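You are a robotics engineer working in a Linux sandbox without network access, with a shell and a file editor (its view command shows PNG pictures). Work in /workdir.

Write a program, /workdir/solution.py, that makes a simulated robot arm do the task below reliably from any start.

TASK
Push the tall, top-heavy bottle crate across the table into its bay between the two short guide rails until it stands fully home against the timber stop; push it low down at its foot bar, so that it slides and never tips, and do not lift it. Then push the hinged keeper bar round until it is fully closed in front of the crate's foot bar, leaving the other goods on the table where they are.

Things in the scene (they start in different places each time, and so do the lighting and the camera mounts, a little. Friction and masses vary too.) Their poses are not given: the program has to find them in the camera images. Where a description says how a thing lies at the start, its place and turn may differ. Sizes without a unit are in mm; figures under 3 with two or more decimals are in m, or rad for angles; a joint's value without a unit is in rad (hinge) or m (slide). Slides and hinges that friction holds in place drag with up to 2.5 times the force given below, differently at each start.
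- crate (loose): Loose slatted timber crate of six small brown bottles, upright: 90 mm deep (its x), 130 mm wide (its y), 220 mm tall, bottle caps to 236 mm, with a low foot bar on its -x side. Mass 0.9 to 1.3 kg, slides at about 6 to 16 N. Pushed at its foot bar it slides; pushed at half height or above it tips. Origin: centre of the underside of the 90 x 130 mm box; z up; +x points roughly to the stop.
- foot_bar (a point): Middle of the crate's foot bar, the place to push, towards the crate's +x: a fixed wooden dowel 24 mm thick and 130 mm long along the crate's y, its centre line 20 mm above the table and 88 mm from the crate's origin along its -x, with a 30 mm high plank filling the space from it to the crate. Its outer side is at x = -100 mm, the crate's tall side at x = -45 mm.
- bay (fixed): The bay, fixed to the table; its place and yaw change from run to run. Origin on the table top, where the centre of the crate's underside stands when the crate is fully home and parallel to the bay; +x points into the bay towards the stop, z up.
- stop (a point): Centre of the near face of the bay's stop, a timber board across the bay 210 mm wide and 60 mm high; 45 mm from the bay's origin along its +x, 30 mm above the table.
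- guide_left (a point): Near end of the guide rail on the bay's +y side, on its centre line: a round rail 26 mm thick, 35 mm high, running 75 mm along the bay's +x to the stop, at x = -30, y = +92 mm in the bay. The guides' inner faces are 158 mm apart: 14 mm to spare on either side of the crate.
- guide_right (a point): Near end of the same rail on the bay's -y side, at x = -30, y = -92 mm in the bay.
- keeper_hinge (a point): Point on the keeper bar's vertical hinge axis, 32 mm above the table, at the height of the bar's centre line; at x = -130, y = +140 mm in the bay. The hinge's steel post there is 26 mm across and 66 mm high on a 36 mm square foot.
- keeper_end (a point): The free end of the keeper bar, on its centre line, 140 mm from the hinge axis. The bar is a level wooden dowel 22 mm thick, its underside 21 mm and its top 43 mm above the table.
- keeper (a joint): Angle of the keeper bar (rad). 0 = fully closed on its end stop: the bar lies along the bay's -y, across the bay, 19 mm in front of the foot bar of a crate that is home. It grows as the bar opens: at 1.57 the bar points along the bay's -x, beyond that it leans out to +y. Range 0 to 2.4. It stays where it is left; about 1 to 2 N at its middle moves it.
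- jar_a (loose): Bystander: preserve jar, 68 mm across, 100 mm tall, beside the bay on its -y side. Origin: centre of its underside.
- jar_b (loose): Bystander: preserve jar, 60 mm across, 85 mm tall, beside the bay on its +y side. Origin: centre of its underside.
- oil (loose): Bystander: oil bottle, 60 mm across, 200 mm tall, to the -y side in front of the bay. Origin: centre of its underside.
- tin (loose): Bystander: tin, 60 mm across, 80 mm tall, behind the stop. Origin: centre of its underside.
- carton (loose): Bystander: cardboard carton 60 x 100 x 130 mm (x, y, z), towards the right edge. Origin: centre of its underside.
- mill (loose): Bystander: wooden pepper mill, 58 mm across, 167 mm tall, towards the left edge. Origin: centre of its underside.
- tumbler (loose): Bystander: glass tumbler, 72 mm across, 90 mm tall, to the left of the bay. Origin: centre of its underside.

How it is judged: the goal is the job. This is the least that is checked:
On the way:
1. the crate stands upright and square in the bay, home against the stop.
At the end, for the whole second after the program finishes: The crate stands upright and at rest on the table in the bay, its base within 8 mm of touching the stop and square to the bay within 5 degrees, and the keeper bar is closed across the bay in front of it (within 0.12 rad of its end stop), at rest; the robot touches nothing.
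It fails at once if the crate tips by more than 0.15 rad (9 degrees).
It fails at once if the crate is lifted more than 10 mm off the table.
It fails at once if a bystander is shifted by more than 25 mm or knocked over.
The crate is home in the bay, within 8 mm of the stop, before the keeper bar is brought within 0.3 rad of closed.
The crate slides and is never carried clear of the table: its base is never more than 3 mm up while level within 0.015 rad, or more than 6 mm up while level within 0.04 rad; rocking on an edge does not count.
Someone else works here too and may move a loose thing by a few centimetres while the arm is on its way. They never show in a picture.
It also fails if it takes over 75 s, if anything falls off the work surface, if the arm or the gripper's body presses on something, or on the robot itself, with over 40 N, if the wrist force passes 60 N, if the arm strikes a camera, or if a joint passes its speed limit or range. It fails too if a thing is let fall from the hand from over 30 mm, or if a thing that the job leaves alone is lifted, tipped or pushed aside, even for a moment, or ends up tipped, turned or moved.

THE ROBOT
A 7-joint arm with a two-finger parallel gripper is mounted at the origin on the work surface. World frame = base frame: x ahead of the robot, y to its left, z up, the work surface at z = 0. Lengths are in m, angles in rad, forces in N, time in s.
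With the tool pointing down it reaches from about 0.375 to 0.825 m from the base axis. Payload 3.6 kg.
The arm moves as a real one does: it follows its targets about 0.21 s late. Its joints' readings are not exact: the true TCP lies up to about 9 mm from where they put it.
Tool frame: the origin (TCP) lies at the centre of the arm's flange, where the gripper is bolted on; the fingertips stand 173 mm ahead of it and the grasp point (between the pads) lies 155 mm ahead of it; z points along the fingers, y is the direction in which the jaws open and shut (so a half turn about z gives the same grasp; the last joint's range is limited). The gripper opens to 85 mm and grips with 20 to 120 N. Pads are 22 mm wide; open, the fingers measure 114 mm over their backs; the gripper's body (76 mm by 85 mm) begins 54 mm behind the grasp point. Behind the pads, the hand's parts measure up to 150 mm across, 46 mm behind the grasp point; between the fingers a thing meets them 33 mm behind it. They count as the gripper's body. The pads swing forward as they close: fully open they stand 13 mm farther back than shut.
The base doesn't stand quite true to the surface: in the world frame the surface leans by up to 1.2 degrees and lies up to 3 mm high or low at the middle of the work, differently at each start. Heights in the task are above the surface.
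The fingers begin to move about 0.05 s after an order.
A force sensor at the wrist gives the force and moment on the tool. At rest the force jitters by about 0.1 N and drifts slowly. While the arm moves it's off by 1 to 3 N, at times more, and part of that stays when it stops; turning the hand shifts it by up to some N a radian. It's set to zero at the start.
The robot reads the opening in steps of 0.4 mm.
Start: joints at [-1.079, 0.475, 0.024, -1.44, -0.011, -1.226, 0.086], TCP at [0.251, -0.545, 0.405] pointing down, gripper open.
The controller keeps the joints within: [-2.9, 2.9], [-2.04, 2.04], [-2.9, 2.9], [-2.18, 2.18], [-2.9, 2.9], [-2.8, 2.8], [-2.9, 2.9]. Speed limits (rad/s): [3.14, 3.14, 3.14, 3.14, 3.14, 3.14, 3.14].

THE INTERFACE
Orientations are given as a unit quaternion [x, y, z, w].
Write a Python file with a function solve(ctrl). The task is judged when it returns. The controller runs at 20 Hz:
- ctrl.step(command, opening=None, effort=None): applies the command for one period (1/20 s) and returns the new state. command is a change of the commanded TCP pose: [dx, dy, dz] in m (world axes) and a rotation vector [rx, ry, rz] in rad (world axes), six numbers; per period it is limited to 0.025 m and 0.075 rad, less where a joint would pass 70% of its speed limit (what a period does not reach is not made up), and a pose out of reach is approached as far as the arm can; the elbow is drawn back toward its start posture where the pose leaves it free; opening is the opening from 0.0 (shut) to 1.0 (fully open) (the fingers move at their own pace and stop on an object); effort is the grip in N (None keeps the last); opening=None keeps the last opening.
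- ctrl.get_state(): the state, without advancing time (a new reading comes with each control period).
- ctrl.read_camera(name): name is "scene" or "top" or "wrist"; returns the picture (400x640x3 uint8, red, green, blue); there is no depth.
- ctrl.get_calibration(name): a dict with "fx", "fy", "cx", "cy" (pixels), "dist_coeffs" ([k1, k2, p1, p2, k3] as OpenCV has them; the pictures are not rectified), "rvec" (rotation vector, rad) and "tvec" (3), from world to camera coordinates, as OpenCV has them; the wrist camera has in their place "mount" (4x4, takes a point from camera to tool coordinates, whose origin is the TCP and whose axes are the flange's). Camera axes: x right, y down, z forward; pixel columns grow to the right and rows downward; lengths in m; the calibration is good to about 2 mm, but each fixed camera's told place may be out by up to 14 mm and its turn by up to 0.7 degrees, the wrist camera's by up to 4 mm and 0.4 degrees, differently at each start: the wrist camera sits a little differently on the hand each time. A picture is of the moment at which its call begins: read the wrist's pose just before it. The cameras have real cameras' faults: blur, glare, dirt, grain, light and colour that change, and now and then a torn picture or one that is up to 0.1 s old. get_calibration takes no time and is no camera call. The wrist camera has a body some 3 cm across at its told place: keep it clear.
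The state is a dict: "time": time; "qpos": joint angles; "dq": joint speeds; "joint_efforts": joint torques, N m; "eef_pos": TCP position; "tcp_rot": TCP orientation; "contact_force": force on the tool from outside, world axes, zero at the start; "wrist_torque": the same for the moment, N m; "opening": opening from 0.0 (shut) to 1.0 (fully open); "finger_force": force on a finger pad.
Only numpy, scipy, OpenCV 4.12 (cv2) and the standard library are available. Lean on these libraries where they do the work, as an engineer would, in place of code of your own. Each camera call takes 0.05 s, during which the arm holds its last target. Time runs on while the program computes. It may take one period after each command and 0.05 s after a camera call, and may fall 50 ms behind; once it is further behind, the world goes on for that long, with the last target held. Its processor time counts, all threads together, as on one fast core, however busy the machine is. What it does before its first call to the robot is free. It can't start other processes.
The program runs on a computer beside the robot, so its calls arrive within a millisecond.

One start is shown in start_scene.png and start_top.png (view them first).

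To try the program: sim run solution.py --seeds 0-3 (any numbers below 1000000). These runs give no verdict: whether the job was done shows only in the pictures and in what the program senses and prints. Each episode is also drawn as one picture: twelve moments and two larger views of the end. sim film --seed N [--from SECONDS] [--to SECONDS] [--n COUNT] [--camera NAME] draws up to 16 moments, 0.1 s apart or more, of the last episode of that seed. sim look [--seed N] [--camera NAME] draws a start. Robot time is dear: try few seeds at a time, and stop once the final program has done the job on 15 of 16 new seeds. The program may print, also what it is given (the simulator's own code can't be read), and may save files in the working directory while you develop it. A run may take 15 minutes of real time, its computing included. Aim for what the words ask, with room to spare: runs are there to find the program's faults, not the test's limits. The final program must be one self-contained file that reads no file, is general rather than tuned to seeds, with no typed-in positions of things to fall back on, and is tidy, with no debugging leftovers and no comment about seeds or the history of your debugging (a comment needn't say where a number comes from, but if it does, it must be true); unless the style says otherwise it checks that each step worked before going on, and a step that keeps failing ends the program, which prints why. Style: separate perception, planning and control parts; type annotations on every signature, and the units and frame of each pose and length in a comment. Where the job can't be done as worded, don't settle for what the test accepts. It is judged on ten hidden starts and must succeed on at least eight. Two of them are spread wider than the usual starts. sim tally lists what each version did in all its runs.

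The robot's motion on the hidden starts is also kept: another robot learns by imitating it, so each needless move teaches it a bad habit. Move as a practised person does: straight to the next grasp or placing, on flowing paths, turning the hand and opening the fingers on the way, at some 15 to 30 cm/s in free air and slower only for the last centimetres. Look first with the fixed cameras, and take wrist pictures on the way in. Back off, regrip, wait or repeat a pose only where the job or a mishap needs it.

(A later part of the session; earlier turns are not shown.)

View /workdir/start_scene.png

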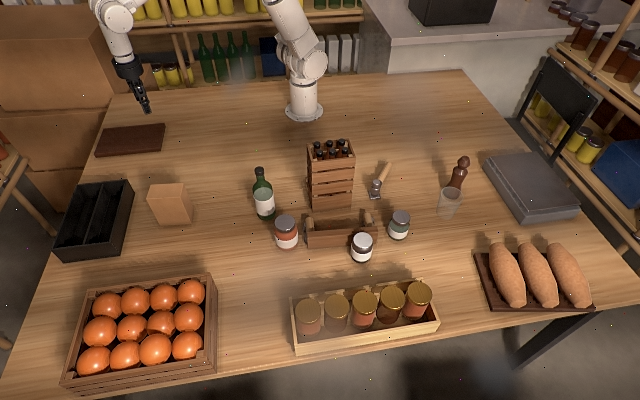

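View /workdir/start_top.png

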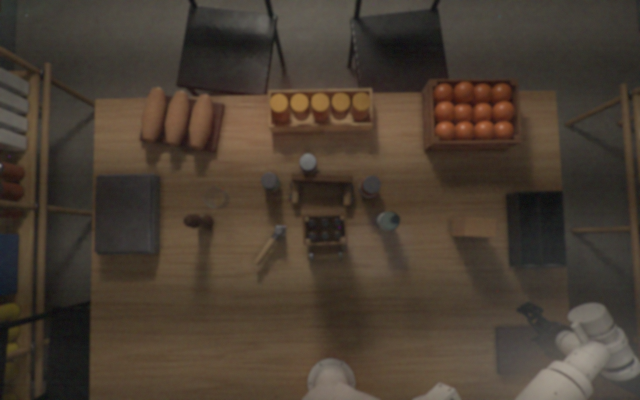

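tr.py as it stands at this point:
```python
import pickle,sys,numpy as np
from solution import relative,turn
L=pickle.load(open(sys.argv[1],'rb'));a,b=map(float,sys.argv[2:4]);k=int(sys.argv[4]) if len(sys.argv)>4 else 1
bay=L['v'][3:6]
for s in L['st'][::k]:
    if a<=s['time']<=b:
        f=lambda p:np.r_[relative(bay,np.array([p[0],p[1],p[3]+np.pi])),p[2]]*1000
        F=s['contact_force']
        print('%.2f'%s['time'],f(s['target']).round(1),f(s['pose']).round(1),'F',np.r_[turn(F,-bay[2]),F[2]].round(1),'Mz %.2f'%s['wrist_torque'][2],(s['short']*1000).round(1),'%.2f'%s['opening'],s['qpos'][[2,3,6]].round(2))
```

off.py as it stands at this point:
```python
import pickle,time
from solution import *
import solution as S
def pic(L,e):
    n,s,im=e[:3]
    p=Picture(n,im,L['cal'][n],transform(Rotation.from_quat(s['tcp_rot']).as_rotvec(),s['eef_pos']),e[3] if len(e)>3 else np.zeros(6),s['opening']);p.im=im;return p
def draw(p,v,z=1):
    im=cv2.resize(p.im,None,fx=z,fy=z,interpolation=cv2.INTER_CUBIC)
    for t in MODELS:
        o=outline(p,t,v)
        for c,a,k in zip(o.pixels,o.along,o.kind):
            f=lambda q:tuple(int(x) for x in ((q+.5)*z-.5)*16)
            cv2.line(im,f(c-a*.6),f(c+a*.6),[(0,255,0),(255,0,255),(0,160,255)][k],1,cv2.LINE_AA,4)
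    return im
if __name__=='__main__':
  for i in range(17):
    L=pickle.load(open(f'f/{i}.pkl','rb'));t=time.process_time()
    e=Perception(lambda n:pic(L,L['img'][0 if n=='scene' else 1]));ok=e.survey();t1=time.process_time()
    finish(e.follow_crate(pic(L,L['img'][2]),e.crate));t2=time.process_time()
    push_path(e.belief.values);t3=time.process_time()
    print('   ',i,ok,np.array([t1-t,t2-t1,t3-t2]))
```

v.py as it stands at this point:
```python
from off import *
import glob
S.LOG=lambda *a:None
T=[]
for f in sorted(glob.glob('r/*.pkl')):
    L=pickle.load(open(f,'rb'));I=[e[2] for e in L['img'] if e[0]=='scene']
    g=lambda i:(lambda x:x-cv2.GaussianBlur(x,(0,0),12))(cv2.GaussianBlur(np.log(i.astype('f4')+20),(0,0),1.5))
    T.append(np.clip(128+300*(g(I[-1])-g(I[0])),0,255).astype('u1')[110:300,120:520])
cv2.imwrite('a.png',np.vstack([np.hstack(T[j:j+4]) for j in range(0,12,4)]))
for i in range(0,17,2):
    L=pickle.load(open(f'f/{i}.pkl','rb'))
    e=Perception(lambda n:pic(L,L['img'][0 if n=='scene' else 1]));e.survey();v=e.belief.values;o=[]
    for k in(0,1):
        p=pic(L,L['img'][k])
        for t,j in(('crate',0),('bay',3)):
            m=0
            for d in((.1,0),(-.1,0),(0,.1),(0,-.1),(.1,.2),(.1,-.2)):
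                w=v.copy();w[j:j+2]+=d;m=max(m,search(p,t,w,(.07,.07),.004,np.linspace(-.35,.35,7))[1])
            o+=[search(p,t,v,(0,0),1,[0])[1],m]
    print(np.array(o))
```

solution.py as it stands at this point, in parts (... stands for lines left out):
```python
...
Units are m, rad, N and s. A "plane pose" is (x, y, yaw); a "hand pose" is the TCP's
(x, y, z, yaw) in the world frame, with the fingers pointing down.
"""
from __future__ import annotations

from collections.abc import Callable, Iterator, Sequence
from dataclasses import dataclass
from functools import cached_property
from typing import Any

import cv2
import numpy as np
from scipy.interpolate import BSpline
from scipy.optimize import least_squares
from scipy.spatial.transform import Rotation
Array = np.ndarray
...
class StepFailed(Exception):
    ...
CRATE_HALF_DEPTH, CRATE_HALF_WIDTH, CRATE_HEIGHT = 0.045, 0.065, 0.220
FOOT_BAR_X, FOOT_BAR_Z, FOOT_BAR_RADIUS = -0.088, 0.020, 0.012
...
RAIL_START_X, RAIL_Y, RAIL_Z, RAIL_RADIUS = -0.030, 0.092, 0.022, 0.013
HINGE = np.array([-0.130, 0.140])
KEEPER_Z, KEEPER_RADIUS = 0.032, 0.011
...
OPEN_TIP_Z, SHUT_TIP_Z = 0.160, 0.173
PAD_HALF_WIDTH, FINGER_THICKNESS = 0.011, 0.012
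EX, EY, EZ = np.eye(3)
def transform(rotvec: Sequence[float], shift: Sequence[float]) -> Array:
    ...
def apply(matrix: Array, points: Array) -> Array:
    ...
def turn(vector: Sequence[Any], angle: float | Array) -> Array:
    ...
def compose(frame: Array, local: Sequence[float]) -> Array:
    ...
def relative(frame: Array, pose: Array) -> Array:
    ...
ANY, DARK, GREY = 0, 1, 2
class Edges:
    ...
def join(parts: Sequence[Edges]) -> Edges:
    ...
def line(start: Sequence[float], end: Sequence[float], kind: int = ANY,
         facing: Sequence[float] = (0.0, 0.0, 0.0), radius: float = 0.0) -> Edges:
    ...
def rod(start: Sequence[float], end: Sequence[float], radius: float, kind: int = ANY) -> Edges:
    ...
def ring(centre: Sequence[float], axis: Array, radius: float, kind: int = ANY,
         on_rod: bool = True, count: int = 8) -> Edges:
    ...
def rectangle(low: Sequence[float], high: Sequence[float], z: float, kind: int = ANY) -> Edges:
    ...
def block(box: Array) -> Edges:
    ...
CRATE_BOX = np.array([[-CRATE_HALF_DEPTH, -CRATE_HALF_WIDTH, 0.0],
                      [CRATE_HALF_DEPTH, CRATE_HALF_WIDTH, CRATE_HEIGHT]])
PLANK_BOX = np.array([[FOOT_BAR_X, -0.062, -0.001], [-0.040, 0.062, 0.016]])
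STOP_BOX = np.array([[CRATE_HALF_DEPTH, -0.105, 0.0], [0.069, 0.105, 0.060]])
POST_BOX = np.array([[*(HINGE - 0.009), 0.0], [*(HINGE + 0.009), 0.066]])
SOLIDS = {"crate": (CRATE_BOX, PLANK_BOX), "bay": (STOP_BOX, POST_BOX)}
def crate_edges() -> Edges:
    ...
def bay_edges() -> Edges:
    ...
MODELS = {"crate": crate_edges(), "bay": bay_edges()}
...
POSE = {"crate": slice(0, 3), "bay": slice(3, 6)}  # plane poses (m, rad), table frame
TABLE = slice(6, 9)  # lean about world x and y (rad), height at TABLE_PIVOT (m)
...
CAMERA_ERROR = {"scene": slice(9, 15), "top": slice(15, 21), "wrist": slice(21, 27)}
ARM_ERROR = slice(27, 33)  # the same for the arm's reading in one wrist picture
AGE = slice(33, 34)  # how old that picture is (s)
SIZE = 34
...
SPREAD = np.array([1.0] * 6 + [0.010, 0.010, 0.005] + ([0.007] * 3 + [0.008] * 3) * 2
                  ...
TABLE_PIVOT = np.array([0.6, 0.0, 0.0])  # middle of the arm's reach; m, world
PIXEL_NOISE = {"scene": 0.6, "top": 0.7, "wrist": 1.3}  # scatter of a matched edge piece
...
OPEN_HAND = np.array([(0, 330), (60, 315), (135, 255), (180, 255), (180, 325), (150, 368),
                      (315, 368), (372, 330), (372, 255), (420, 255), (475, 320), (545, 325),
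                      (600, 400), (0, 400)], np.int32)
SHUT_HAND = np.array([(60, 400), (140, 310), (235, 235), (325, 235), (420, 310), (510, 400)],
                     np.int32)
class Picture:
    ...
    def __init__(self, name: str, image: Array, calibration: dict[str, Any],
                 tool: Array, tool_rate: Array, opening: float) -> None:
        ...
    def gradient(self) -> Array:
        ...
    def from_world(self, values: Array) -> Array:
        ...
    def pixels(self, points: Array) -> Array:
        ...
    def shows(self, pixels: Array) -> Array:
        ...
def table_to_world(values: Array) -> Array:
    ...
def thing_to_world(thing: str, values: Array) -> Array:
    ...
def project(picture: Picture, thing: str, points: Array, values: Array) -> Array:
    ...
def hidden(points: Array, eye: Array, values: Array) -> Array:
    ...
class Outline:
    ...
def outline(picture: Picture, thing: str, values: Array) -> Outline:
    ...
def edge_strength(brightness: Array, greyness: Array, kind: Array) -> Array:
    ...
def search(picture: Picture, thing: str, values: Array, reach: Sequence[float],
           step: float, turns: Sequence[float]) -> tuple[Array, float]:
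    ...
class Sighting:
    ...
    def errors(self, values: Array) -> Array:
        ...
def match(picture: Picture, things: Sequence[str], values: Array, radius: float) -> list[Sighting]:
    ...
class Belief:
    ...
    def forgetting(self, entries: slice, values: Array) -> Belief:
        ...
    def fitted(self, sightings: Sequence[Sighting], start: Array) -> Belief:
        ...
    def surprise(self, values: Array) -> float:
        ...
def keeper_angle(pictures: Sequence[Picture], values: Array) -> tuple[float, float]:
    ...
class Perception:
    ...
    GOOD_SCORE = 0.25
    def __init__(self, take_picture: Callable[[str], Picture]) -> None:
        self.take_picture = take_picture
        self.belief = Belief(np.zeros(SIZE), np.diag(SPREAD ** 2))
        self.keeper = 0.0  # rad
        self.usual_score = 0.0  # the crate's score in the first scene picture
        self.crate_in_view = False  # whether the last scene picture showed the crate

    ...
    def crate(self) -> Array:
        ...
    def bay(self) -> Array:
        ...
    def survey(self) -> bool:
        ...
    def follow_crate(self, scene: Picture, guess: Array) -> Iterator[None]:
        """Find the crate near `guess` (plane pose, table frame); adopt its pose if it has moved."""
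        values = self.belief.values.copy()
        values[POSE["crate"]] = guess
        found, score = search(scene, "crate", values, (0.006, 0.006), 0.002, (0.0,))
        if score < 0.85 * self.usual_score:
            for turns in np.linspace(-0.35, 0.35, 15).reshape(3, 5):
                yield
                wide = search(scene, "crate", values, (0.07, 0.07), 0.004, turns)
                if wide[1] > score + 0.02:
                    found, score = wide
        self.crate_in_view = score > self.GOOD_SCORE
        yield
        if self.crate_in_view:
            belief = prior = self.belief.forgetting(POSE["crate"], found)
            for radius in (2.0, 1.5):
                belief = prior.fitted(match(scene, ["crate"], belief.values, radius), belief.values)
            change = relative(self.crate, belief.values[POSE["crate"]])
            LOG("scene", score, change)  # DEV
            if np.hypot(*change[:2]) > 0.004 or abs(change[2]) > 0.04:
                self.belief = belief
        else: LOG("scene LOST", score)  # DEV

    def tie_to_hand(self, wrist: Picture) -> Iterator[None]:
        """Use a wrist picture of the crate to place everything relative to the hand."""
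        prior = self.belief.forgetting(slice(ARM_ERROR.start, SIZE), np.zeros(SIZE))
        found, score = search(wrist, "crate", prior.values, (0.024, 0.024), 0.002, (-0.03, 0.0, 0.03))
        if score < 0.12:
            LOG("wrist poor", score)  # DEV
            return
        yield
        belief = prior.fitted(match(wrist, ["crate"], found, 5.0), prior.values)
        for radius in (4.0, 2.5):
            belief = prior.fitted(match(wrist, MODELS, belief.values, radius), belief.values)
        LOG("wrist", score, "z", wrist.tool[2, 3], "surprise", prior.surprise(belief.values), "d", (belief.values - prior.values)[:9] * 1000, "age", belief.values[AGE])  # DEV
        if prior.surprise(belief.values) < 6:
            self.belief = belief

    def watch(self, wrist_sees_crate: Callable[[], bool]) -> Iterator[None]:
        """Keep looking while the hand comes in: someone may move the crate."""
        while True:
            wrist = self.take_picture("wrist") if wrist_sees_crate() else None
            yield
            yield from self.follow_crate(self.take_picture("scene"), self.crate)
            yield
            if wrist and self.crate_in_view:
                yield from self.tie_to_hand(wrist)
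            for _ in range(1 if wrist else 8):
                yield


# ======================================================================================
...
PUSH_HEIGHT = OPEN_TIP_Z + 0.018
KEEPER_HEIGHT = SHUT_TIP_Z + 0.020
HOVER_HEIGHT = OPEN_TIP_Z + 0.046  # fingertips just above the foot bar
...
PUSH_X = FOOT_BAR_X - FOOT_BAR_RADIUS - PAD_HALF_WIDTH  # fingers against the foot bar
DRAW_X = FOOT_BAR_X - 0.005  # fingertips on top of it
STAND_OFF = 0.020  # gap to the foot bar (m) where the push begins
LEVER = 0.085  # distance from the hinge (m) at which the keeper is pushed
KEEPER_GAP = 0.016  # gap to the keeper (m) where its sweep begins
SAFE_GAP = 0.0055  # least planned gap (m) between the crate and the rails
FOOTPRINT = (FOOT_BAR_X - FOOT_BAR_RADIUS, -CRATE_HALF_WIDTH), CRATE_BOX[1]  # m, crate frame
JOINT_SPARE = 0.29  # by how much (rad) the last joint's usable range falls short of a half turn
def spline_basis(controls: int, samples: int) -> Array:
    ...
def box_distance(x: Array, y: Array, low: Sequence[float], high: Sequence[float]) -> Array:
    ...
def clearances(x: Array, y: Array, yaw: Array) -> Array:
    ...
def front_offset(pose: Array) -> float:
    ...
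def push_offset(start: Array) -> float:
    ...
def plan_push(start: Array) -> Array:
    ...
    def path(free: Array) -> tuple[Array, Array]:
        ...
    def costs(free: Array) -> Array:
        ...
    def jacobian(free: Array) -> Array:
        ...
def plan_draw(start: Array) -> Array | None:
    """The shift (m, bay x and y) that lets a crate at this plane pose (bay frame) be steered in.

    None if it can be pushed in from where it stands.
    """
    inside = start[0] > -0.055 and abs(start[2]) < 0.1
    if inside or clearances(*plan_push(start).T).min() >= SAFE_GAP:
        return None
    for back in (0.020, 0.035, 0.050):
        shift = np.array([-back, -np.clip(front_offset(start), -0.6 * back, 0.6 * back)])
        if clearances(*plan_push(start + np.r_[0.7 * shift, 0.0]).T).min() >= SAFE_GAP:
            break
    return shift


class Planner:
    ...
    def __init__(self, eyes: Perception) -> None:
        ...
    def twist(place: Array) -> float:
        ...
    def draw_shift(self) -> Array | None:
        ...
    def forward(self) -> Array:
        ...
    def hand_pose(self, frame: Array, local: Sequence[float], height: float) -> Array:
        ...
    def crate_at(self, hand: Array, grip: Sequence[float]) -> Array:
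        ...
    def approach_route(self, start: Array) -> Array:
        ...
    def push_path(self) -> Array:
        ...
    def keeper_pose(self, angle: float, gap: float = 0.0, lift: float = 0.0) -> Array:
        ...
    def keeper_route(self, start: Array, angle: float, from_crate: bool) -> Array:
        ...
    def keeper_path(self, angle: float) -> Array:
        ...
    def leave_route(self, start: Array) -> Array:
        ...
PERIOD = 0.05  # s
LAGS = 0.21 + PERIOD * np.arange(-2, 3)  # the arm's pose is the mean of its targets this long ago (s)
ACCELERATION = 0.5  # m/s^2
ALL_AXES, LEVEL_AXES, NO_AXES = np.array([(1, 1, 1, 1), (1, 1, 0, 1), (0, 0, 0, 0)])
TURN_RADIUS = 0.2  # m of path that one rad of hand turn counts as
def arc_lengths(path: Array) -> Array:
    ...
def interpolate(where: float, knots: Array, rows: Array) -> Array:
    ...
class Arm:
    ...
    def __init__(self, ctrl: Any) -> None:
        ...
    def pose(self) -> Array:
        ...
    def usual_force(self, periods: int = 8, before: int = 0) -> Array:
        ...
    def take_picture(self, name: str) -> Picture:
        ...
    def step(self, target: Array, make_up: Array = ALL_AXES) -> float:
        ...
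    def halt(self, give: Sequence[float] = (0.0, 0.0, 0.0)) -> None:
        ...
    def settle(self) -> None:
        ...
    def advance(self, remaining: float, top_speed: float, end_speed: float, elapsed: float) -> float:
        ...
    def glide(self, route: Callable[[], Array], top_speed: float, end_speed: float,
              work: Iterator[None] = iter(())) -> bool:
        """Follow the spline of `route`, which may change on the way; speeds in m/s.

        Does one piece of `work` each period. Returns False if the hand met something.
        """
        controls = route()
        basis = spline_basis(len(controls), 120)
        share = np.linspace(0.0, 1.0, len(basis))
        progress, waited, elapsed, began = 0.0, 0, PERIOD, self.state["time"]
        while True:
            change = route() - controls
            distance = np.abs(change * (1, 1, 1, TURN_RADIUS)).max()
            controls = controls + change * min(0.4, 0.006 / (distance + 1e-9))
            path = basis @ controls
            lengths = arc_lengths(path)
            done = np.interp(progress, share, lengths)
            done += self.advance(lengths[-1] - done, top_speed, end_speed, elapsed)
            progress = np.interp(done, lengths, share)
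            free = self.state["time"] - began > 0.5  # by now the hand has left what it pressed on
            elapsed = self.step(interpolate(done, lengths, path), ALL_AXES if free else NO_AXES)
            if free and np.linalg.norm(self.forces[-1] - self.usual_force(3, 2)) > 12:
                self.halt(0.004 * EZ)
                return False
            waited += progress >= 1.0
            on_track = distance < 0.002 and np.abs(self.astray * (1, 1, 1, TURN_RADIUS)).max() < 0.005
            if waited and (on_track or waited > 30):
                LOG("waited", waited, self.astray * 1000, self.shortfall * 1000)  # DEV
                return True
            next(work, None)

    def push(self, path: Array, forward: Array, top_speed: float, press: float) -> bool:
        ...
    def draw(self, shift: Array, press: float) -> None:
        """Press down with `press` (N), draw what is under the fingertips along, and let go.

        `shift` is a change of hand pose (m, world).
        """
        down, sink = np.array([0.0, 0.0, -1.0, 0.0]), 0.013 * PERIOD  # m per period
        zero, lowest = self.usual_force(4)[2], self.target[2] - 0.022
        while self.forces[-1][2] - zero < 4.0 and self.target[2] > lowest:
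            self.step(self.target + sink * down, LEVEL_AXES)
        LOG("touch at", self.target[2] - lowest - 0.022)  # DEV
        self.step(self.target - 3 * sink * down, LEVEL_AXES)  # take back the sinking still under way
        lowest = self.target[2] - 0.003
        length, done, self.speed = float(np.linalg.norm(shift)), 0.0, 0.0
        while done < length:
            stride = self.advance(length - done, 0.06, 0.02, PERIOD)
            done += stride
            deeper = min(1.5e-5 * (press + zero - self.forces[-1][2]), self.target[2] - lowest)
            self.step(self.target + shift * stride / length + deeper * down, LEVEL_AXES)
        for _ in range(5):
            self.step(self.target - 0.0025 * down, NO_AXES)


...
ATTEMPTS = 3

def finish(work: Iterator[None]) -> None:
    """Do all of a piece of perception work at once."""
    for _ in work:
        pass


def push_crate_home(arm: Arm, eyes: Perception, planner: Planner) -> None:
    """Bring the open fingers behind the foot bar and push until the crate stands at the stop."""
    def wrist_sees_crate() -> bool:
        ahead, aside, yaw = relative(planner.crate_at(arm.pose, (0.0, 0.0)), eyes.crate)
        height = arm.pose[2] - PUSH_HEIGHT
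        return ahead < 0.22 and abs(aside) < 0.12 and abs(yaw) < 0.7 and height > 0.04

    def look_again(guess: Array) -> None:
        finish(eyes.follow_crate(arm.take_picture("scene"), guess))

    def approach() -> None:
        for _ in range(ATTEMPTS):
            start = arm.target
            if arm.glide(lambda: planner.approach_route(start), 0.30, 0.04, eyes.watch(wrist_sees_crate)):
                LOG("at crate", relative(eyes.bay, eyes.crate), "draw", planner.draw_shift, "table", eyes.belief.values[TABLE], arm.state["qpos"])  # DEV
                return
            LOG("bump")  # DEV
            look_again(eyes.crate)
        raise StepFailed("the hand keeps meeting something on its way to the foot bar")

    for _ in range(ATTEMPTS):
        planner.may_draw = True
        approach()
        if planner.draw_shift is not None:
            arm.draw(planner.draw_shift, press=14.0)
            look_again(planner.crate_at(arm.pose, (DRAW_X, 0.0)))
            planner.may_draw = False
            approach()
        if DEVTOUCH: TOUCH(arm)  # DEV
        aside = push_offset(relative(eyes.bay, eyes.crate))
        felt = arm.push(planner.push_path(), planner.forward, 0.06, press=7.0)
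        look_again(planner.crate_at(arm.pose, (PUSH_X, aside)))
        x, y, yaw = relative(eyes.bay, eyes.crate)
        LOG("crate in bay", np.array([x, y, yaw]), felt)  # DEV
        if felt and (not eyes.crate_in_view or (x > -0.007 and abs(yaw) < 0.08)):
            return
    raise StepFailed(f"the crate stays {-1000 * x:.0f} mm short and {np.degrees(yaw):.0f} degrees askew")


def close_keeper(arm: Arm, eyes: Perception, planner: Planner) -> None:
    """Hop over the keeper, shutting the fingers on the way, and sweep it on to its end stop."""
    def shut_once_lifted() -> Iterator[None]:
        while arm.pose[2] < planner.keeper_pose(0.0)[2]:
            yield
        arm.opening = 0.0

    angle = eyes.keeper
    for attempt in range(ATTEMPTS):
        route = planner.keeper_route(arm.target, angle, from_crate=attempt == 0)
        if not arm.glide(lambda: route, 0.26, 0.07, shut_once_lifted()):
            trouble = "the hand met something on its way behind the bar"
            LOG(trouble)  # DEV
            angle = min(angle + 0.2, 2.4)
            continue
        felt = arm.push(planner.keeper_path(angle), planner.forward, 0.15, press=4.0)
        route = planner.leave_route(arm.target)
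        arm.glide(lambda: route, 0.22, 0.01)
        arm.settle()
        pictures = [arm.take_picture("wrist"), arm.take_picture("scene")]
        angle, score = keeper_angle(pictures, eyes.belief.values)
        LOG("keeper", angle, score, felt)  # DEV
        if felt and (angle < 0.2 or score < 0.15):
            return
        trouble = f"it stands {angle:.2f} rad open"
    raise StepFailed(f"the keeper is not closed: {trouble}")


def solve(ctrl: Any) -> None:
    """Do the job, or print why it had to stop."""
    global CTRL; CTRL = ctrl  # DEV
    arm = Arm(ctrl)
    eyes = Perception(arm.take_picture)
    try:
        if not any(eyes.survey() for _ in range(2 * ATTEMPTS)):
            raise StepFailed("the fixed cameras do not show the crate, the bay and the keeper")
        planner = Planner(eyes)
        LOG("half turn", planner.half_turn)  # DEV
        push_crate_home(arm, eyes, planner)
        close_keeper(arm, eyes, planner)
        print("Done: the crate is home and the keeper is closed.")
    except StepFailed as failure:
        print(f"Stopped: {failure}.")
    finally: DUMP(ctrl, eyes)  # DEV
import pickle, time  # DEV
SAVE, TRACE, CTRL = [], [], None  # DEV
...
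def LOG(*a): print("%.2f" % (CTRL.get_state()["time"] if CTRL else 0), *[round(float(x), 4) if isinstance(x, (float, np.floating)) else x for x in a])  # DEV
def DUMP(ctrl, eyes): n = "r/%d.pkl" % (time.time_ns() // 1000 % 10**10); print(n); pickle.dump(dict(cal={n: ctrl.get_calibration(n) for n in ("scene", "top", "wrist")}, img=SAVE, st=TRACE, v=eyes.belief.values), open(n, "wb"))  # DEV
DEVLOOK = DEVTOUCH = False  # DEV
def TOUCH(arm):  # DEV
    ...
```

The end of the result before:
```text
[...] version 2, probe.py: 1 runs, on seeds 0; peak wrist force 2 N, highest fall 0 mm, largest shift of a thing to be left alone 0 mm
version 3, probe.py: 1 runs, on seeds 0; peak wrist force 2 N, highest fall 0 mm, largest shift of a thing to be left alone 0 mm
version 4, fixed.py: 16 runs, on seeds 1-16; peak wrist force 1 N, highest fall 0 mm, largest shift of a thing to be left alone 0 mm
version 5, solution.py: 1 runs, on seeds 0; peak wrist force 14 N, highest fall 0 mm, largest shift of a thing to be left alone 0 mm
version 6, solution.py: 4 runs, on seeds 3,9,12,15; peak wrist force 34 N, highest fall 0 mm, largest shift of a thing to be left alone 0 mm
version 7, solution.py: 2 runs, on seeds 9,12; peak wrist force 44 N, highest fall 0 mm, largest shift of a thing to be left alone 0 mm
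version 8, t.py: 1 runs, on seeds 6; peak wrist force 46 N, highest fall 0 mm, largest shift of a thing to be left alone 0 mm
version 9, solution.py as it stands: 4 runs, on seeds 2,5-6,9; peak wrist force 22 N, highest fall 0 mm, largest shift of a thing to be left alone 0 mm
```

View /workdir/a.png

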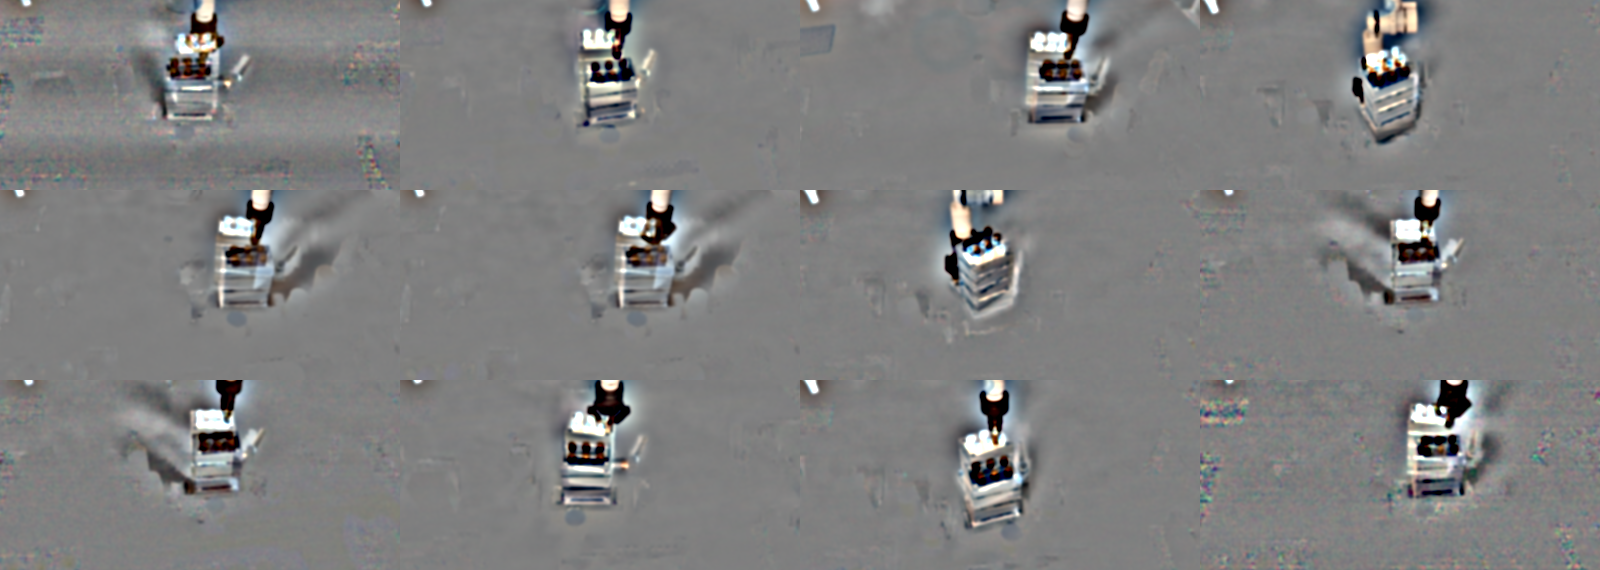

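```bash
cd /workdir; export OPENBLAS_NUM_THREADS=1; cat > e5.py <<'E'
exec(open('ed.py').read())
rep("        if score < 0.85 * self.usual_score:","        self.crate_in_view = score > self.GOOD_SCORE\n        if score < 0.8 * self.usual_score:")
rep("        self.crate_in_view = False  # whether the last scene picture showed the crate","        self.crate_in_view = True  # whether the last scene picture showed the crate\n        self.tied = False  # whether a wrist picture has placed things relative to the hand")
rep('''        found, score = search(wrist, "crate", prior.values, (0.024, 0.024), 0.002, (-0.03, 0.0, 0.03))''','''        found, score = search(wrist, "crate", prior.values, (0.030, 0.030), 0.002, (-0.03, 0.0, 0.03))''')
rep("< 6:\n            self.belief = belief","< 6:\n            self.belief, self.tied = belief, True")
rep('''            for _ in range(1 if wrist else 8):
                yield
''','''            for _ in range(12):
                yield
                if wrist_sees_crate():
                    break
''')
rep('''            wrist = self.take_picture("wrist") if wrist_sees_crate() else None
            yield
            yield from self.follow_crate(self.take_picture("scene"), self.crate)
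            yield
            if wrist and self.crate_in_view:
                yield from self.tie_to_hand(wrist)
            for _ in range(12):
                yield
                if wrist_sees_crate():
                    break
''','''            for _ in range(14):
                yield
                if wrist_sees_crate():
                    break
            wrist = self.take_picture("wrist") if wrist_sees_crate() else None
            yield
            yield from self.follow_crate(self.take_picture("scene"), self.crate)
            yield
            if wrist and self.crate_in_view:
                yield from self.tie_to_hand(wrist)
''')
rep("abs(yaw) < 0.7 and height > 0.04","abs(yaw) < 1.0 and height > 0.02")
rep("for back in (0.020, 0.035, 0.050)","for back in (0.022, 0.036, 0.050)")
rep("        for _ in range(5):\n            self.step(self.target - 0.0025 * down, NO_AXES)","        for rise in (0.0, 0.0, 0.0, 0.001, 0.002, 0.003, 0.003, 0.003):  # m; the arm catches up first\n            self.step(self.target - rise * down, NO_AXES)")
between("    def approach() -> None","    for _ in range(ATTEMPTS):\n        planner.may_draw",'''    def approach() -> None:
        for _ in range(ATTEMPTS):
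            start = arm.target
            arrived = arm.glide(partial(planner.approach_route, start), 0.30, 0.04,
                                eyes.watch(wrist_sees_crate))
            aimed_at = eyes.crate
            if not (arrived and eyes.crate_in_view):
                LOG("bump or lost", arrived)  # DEV
                look_again(eyes.crate)
            if not eyes.tied:
                LOG("untied")  # DEV
                withdraw(arm, planner)
                finish(eyes.tie_to_hand(arm.take_picture("wrist")))
            elif arrived and np.allclose(aimed_at, eyes.crate):
                LOG("at crate", relative(eyes.bay, eyes.crate), "draw", planner.draw_shift, "table", eyes.belief.values[TABLE], arm.state["qpos"])  # DEV
                return
        raise StepFailed("the hand cannot find its way to the foot bar")

''')
rep("import cached_property","import cached_property, partial")
rep("def push_crate_home",'''def withdraw(arm: Arm, planner: Planner) -> None:
    """Take the hand back and up to where its camera overlooks what it touched."""
    arm.glide(partial(planner.leave_route, arm.target), 0.22, 0.01)
    arm.settle()


def push_crate_home''')
rep("press=7.0","press=8.0");rep("x > -0.007","x > -0.005")
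rep("abs(yaw) < 0.08)):\n","abs(yaw) < 0.08)):\n            print(f\"Crate home: seen {-1000 * x:.0f} mm from the stop, {np.degrees(yaw):.1f} degrees askew.\")\n")
between("        route = planner.keeper_route","def solve",'''        route = partial(planner.keeper_route, arm.target, angle, from_crate=attempt == 0)
        if not arm.glide(route, 0.26, 0.07, shut_once_lifted()):
            LOG("keeper bump")  # DEV
            angle = min(angle + 0.2, 2.4)
            continue
        felt = arm.push(planner.keeper_path(angle), planner.forward, 0.15, press=5.5)
        withdraw(arm, planner)
        pictures = [arm.take_picture("wrist"), arm.take_picture("scene")]
        seen, score = keeper_angle(pictures, eyes.belief.values)
        LOG("keeper", seen, score, felt)  # DEV
        visible = score > 0.15
        if felt and (seen < 0.12 or not visible):
            print("Keeper closed: its end stop was felt" + (f", seen at {seen:.2f} rad." if visible else "."))
            return
        if visible:
            angle = max(seen, 0.0)
    raise StepFailed(f"the keeper stays open, at about {angle:.2f} rad")


''')
rep('        print("Done: the crate is home and the keeper is closed.")\n','')
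rep("work: Iterator[None] = iter(())","work: Iterator[None] | None = None")
rep("            next(work, None)","            if work:\n                next(work, None)")
open('solution.py','w').write(s)
t=s.replace("        planner = Planner(eyes)\n","        eyes.belief.values[:3] += (0.03, -0.02, 0.1)\n        planner = Planner(eyes)\n        real = eyes.follow_crate\n        def late(sc, g):\n            if arm.pose[2] < 0.40 and ctrl.get_state()['time'] > 2: yield from real(sc, g)\n            else: eyes.crate_in_view = False\n        eyes.follow_crate = late\n")
open('t.py','w').write(t)
t=s.replace("        planner = Planner(eyes)\n","        planner = Planner(eyes)\n        real = planner.push_path; n = []\n        def bad():\n            p = real()\n            if not n: p[6:, 1] += np.minimum(np.arange(len(p) - 6) / 16, 1) * 0.012; p[6:, 3] += np.minimum(np.arange(len(p) - 6) / 16, 1) * 0.15\n            n.append(1); return p\n        planner.push_path = bad\n        eyes.keeper -= 0.7\n").replace("and height > 0.02","and height > 0.02 and False")
open('t2.py','w').write(t)
E
python3 e5.py; sim run t.py --seeds 7,10 > o.txt; sim run t2.py --seeds 0 >> o.txt; grep -v waited o.txt
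```

```text
seed 7: ran (17.89 s, 0.24 s of it while the program computed)
  peaks (forces smoothed over 0.04 s; joint_speed as a share of its limit): {'wrist_N': 18.02, 'joint_speed': 0.45}
  printed:
    0.34 survey [ 0.515  0.113  0.023  0.641  0.085 -0.108  0.011 -0.007 -0.003] rel [-0.128  0.014  0.131] keeper 2.225 0.4224 [0.404 0.338 0.41  0.38 ] 2.2726
    0.34 half turn -3.1416
    3.44 scene 0.3733 [-0.028  0.024 -0.105]
    3.54 wrist 0.1801 z 0.4001 surprise 1.0074 d [ 5.529 -2.613 -2.289  5.456 -2.674 -0.422 -0.996 -1.811  0.363] age [0.001]
    3.79 scene 0.3579 [0.    0.    0.004]
    3.89 wrist 0.2246 z 0.2851 surprise 1.8805 d [ 2.431 -3.674  0.3    2.49  -3.62   0.511 -1.722 -1.774 -1.49 ] age [0.004]
    4.14 at crate [-0.129  0.014  0.124] draw None table [ 0.009 -0.011 -0.004] [ 0.797  0.642 -0.555 -2.051  0.586 -0.615  2.887]
    4.14 plan clearance 0.0079 yaw range -0.0225 0.1239 end [-0.     0.001  0.   ] 0.009
    7.54 stop True short -0.0006 lift 0.0 force [-12.892   3.294   9.786] drag [-3.007  0.929  2.573]
    7.64 scene 0.3721 [ 0.126 -0.026 -0.121]
    7.64 crate in bay [-0.001  0.004  0.003] True
    Crate home: seen 1 mm from the stop, 0.2 degrees askew.
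    11.79 stop True short 0.0029 lift 0.0 force [-8.314  3.786  7.357] drag [-1.905  2.899 -0.512]
    13.24 keeper 0.245 0.3248 True
    15.14 stop True short 0.0028 lift 0.0 force [-5.78  -1.932  3.613] drag [ 0.66   0.529 -0.767]
    16.59 keeper -0.01 0.3615 True
    Keeper closed: its end stop was felt, seen at -0.01 rad.
    r/2197154923.pkl
seed 10: ran (6.52 s, 0.33 s of it while the program computed)
  peaks (forces smoothed over 0.04 s; joint_speed as a share of its limit): {'wrist_N': 51.77, 'joint_speed': 0.5}
  printed:
    0.28 survey [ 0.549 -0.034 -0.004  0.67  -0.034 -0.147  0.008  0.016 -0.005] rel [-0.12  -0.017  0.143] keeper 2.06 0.3332 [0.402 0.365 0.388 0.403] 2.4943
    0.28 half turn -3.1416
    3.18 scene 0.3934 [-0.028  0.023 -0.098]
    3.28 wrist 0.2702 z 0.392 surprise 1.7793 d [  1.119 -10.097   0.391   1.    -10.195  -0.096  -2.986   0.315  -2.071] age [0.009]
    3.53 scene 0.4013 [-0.    -0.     0.001]
    3.63 wrist 0.2218 z 0.2594 surprise 0.5439 d [-0.341 -1.373  1.299 -0.311 -1.248  0.822 -0.506  0.109  0.212] age [0.009]
    3.83 bump or lost False
    3.88 scene 0.4016 [-0.    -0.    -0.004]
    4.43 bump or lost False
    4.55 scene 0.3818 [-0.015 -0.008 -0.094]
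    5.10 bump or lost False
    5.22 scene 0.362 [-0.015 -0.008 -0.083]
    Stopped: the hand cannot find its way to the foot bar.
    r/2178724329.pkl
seed 7 drawn, picture: /workdir/pics/film_33_7.png
seed 10 drawn, picture: /workdir/pics/film_33_10.png
2 run
seed 0: ran (23.68 s, 0.53 s of it while the program computed)
  peaks (forces smoothed over 0.04 s; joint_speed as a share of its limit): {'wrist_N': 30.6, 'joint_speed': 0.51}
  printed:
    0.29 survey [ 0.536 -0.032 -0.107  0.638 -0.069 -0.202  0.013  0.005 -0.   ] rel [-0.107  0.016  0.094] keeper 2.105 0.3968 [0.35  0.343 0.387 0.383] 2.1267
    0.29 half turn -3.1416
    1.19 scene 0.4027 [-0.001 -0.     0.003]
    2.09 scene 0.4042 [-0.    -0.    -0.007]
    2.99 scene 0.3742 [-0.001 -0.001  0.014]
    3.89 untied
    5.14 wrist 0.2023 z 0.3059 surprise 1.2532 d [ 1.737 -5.767  2.795  1.809 -5.652  1.368 -1.766 -1.454 -3.149] age [-0.007]
    6.04 scene 0.3141 [-0.001 -0.    -0.   ]
    6.09 at crate [-0.108  0.016  0.096] draw None table [ 0.011  0.004 -0.003] [ 0.533  0.669 -0.645 -2.026  0.653 -0.659  2.703]
    6.09 plan clearance 0.0056 yaw range 0.0 0.0959 end [-0.     0.001  0.   ] 0.009
    7.49 stop False short 0.0674 lift 0.0005 force [-14.064   3.823   8.833] drag None
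    7.59 scene 0.3805 [0.042 0.014 0.104]
    7.59 crate in bay [-0.067  0.034  0.199] False
    8.36 at crate [-0.067  0.034  0.199] draw [-0.055 -0.019  0.     0.   ] table [ 0.011  0.004 -0.003] [ 0.398  0.683 -0.524 -1.867  0.5   -0.719  2.734]
    9.46 touch at -0.0143
    11.08 scene 0.3989 [-0.043  0.007  0.301]
    11.83 at crate [-0.11   0.033  0.5  ] draw None table [ 0.011  0.004 -0.003] [ 0.276  0.585 -0.391 -2.082  0.42  -0.547  2.48 ]
    11.83 plan clearance -0.0229 yaw range -0.0876 0.5004 end [-0.     0.013  0.   ] 0.009
    14.88 stop False short 0.0791 lift 0.001 force [-19.8     4.077  12.427] drag None
    14.98 scene 0.3524 [ 0.038  0.002 -0.554]
    14.98 crate in bay [-0.078  0.052 -0.053] False
    15.68 at crate [-0.078  0.052 -0.053] draw [-0.055 -0.019  0.     0.   ] table [ 0.011  0.003 -0.003] [ 0.639  0.814 -0.788 -1.823  0.772 -0.837  2.861]
    16.78 touch at -0.0143
    18.45 scene 0.3406 [-0.032 -0.002  0.346]
    19.25 at crate [-0.11   0.052  0.293] draw None table [ 0.01   0.003 -0.003] [ 0.574  0.724 -0.685 -2.018  0.75  -0.666  2.494]
    19.25 plan clearance -0.0262 yaw range -0.1937 0.2929 end [-0.     0.013  0.   ] 0.009
    22.20 stop False short 0.0645 lift 0.0015 force [-27.121  -0.11   10.53 ] drag None
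    22.38 scene 0.3546 [ 0.037 -0.008 -0.213]
    22.38 crate in bay [-0.073  0.055  0.08 ] False
    Stopped: the crate stays 73 mm short and 5 degrees askew.
    r/2254744996.pkl
seed 0 drawn, picture: /workdir/pics/film_34_0.png
1 run
```

```bash
cd /workdir; export OPENBLAS_NUM_THREADS=1; python3 tr.py r/2178724329.pkl 3.1 5.2 | cut -c1-120; cat > v.py <<'E'
from off import *
import glob
T=[]
for f in sorted(glob.glob('r/2*.pkl')):
    L=pickle.load(open(f,'rb'));v=L['v']
    for k,e in enumerate(L['img']):
        if e[0]=='wrist' and e[1]['opening']<.1:
            p,q=pic(L,e),pic(L,L['img'][k+1]);print(f,keeper_angle([p],v),keeper_angle([q],v),keeper_angle([p,q],v))
            im=draw(p,v);a=project(p,'bay',np.array([[-.13,.14,.032],[-.13,0,.032]]),v).astype(int);cv2.line(im,a[0],a[1],(255,0,0));cv2.polylines(im,[SHUT_HAND],True,(0,0,255));T.append(im)
cv2.imwrite('a.png',np.vstack([np.hstack(T[j:j+3]) for j in (0,3)])[...,::-1])
E
python3 v.py
```

View /workdir/a.png

```text
3.13 [-210.3  -50.9  301.9  248.9] [-211.5  -53.3  389.4  323.9] F [1.9 0.2 0.3] Mz -0.04 [ -1.4   1.9  -5.3 -18.3] 1.00
3.18 [-208.9  -50.5  290.1  239.5] [-210.9  -51.6  370.2  308.1] F [ 0.9  0.9 -0.5] Mz -0.06 [ -1.6   1.7  -5.2 -18.2] 1
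3.23 [-211.4  -48.4  273.9  229.5] [-210.3  -50.2  350.   290.9] F [ 2.8  0.8 -1.1] Mz -0.05 [ -1.8   1.4  -4.7 -17.4] 1
3.28 [-213.6  -46.1  257.5  220.3] [-210.   -49.2  330.   274.3] F [ 1.6  2.  -0.8] Mz -0.04 [ -2.    1.1  -4.1 -16.4] 1
3.33 [-215.4  -44.9  240.8  211.7] [-210.3  -48.2  310.4  259.4] F [ 2.4  2.1 -1.2] Mz -0.03 [ -2.    0.7  -3.8 -15.5] 1
3.43 [-217.3  -43.7  224.9  203.9] [-212.8  -46.3  275.6  235.7] F [ 2.3  1.7 -1.1] Mz -0.06 [ -1.8   0.5  -4.5 -15.5] 1
3.53 [-215.6  -41.6  204.2  193.4] [-215.4  -44.1  251.7  220.4] F [ 1.9  1.5 -1.3] Mz -0.05 [ -1.6   0.3  -5.3 -16.4] 1
3.58 [-216.4  -40.3  191.   187.7] [-216.1  -43.   241.5  214.5] F [2.2 1.9 0.1] Mz -0.05 [ -1.7   0.1  -6.1 -17.4] 1.00
3.63 [-222.5  -40.1  182.4  185.1] [-216.3  -42.6  228.8  208. ] F [ 3.1  1.4 -0.1] Mz -0.05 [ -1.7   0.   -6.4 -17.7] 1
3.68 [-228.6  -40.3  174.1  182.6] [-217.   -42.2  215.8  201.3] F [2.8 1.1 0.7] Mz -0.04 [ -1.6   0.   -6.4 -17.4] 1.00
3.78 [-234.6  -40.5  165.9  180.1] [-221.2  -42.2  198.2  190.7] F [ 1.6  8.2 35.9] Mz 0.28 [ -1.3   0.3  -6.2 -17.8] 1.
3.83 [-221.2  -42.2  198.2  194.7] [-221.5  -41.9  195.1  190.1] F [-5.5  8.7 56.6] Mz 0.19 [ -1.3   0.3  -6.2 -17.8] 1.
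3.93 [-222.5  -42.2  198.2  194.7] [-222.1  -41.9  193.1  190.1] F [-0.4 10.9 44.1] Mz 0.37 [ -1.3   0.3  -6.2 -17.8] 1.
3.98 [-227.5  -42.2  198.2  194.7] [-221.8  -42.   193.9  190.4] F [ 1.5  9.2 32.6] Mz 0.35 [ -1.3   0.3  -6.2 -17.8] 1.
4.03 [-231.2  -42.2  198.1  194.7] [-222.2  -42.1  193.8  190.5] F [ 7.6  8.5 24.2] Mz 0.48 [ -1.3   0.3  -6.2 -17.8] 1.
4.08 [-236.2  -42.2  198.   194.6] [-222.6  -42.2  193.9  190.9] F [ 8.6  5.9 11. ] Mz 0.31 [ -1.3   0.3  -6.2 -17.8] 1.
4.13 [-242.5  -42.2  197.4  194.5] [-224.8  -42.5  194.7  191. ] F [ 9.2  5.6 10.5] Mz 0.27 [ -1.3   0.3  -6.2 -17.8] 1.
4.18 [-249.9  -42.2  194.4  193.8] [-228.4  -43.1  195.3  191.1] F [ 7.5  3.9 10. ] Mz 0.20 [ -1.3   0.3  -6.2 -17.8] 1.
4.23 [-254.8  -42.2  181.2  190.6] [-232.4  -43.4  195.9  191.2] F [7.6 4.3 9.4] Mz 0.22 [ -1.3   0.3  -6.2 -17.8] 1.00 
4.28 [-255.7  -42.1  164.3  186. ] [-237.   -43.7  197.3  191.1] F [ 7.5  4.9 12.2] Mz 0.26 [ -1.3   0.3  -6.2 -17.8] 1.
4.33 [-254.3  -41.8  153.5  181.6] [-240.6  -44.   194.   190.8] F [ 7.6  4.  22.5] Mz 0.31 [ -1.3   0.3  -6.2 -17.8] 1.
4.38 [-252.2  -41.5  148.4  178.1] [-241.6  -44.   187.8  190.4] F [ 9.6  4.7 33.7] Mz 0.35 [ -2.3   0.8  -5.9 -17.7] 1.
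4.43 [-241.6  -44.   187.8  194.4] [-242.4  -44.   180.8  189.9] F [ 6.9  6.5 52.9] Mz 0.24 [ -2.3   0.8  -5.9 -17.7] 1.
4.60 [-242.8  -44.   187.8  194.4] [-241.6  -44.3  182.3  190.8] F [ 9.5  4.5 18.5] Mz 0.31 [ -2.3   0.8  -5.9 -17.7] 1.
4.65 [-247.8  -43.8  187.7  194.4] [-241.4  -44.4  183.7  191.1] F [ 8.6  3.4 11.6] Mz 0.26 [ -2.3   0.8  -5.9 -17.7] 1.
4.70 [-251.6  -43.7  187.6  194.4] [-242.1  -44.6  185.   191.2] F [ 8.2  3.9 12.6] Mz 0.26 [ -2.3   0.8  -5.9 -17.7] 1.
4.75 [-256.6  -43.5  186.8  194.3] [-243.5  -44.8  186.2  191.3] F [ 8.8  4.  10.5] Mz 0.26 [ -2.3   0.8  -5.9 -17.7] 1.
4.80 [-262.8  -43.3  183.4  194. ] [-246.1  -45.   187.2  191.4] F [7.6 3.3 9.7] Mz 0.21 [ -2.3   0.8  -5.9 -17.7] 1.00 
4.85 [-268.6  -43.1  164.   192.3] [-249.4  -45.1  188.3  191.5] F [8.1 3.3 9.3] Mz 0.19 [ -2.3   0.8  -5.9 -17.7] 1.00 
4.90 [-270.5  -43.   132.2  189.5] [-253.3  -45.2  186.1  191.5] F [ 7.4  3.8 11.2] Mz 0.22 [ -2.3   0.8  -5.9 -17.7] 1.
4.95 [-270.7  -43.   103.8  186.5] [-257.   -45.2  179.5  191.4] F [ 8.9  3.9 17.4] Mz 0.30 [ -2.3   0.8  -5.9 -17.7] 1.
5.00 [-270.   -42.9   80.7  183.4] [-258.7  -45.   166.7  191.4] F [ 8.8  1.4 15.6] Mz 0.24 [ -2.7   1.2  -5.5 -16.4] 1.
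5.05 [-268.4  -42.8   64.4  180.3] [-260.1  -44.8  150.6  191.2] F [10.6  3.2 26.7] Mz 0.38 [ -3.5   1.6  -5.5 -15.3] 1.
5.10 [-260.1  -44.8  150.6  195.2] [-260.4  -44.7  133.8  190.6] F [11.5  7.5 50.6] Mz 0.46 [ -3.5   1.6  -5.5 -15.3] 1.
r/2036378597.pkl (-0.02500000000000001, 0.5193747607144442) (1.4449999999999998, 0.2590533835547311) (-0.02500000000000001, 0.5193747607144442)
r/2039167855.pkl (0.30499999999999994, 0.18137873922075545) (0.01999999999999999, 0.36449841658274335) (0.01999999999999999, 0.36449841658274335)
r/2041260792.pkl (0.01999999999999999, 0.4005407492319743) (1.3849999999999998, 0.1550259470939636) (0.01999999999999999, 0.4005407492319743)
r/2042805920.pkl (0.01999999999999999, 0.18994667530059814) (1.2799999999999998, 0.18906903266906738) (0.01999999999999999, 0.18994667530059814)
r/2197154923.pkl (0.24499999999999997, 0.32477853695551556) (1.6099999999999999, 0.2972368172236851) (0.24499999999999997, 0.32477853695551556)
r/2197154923.pkl (-0.010000000000000009, 0.3615000247955322) (1.6099999999999999, 0.29866446767534527) (-0.010000000000000009, 0.3615000247955322)
```

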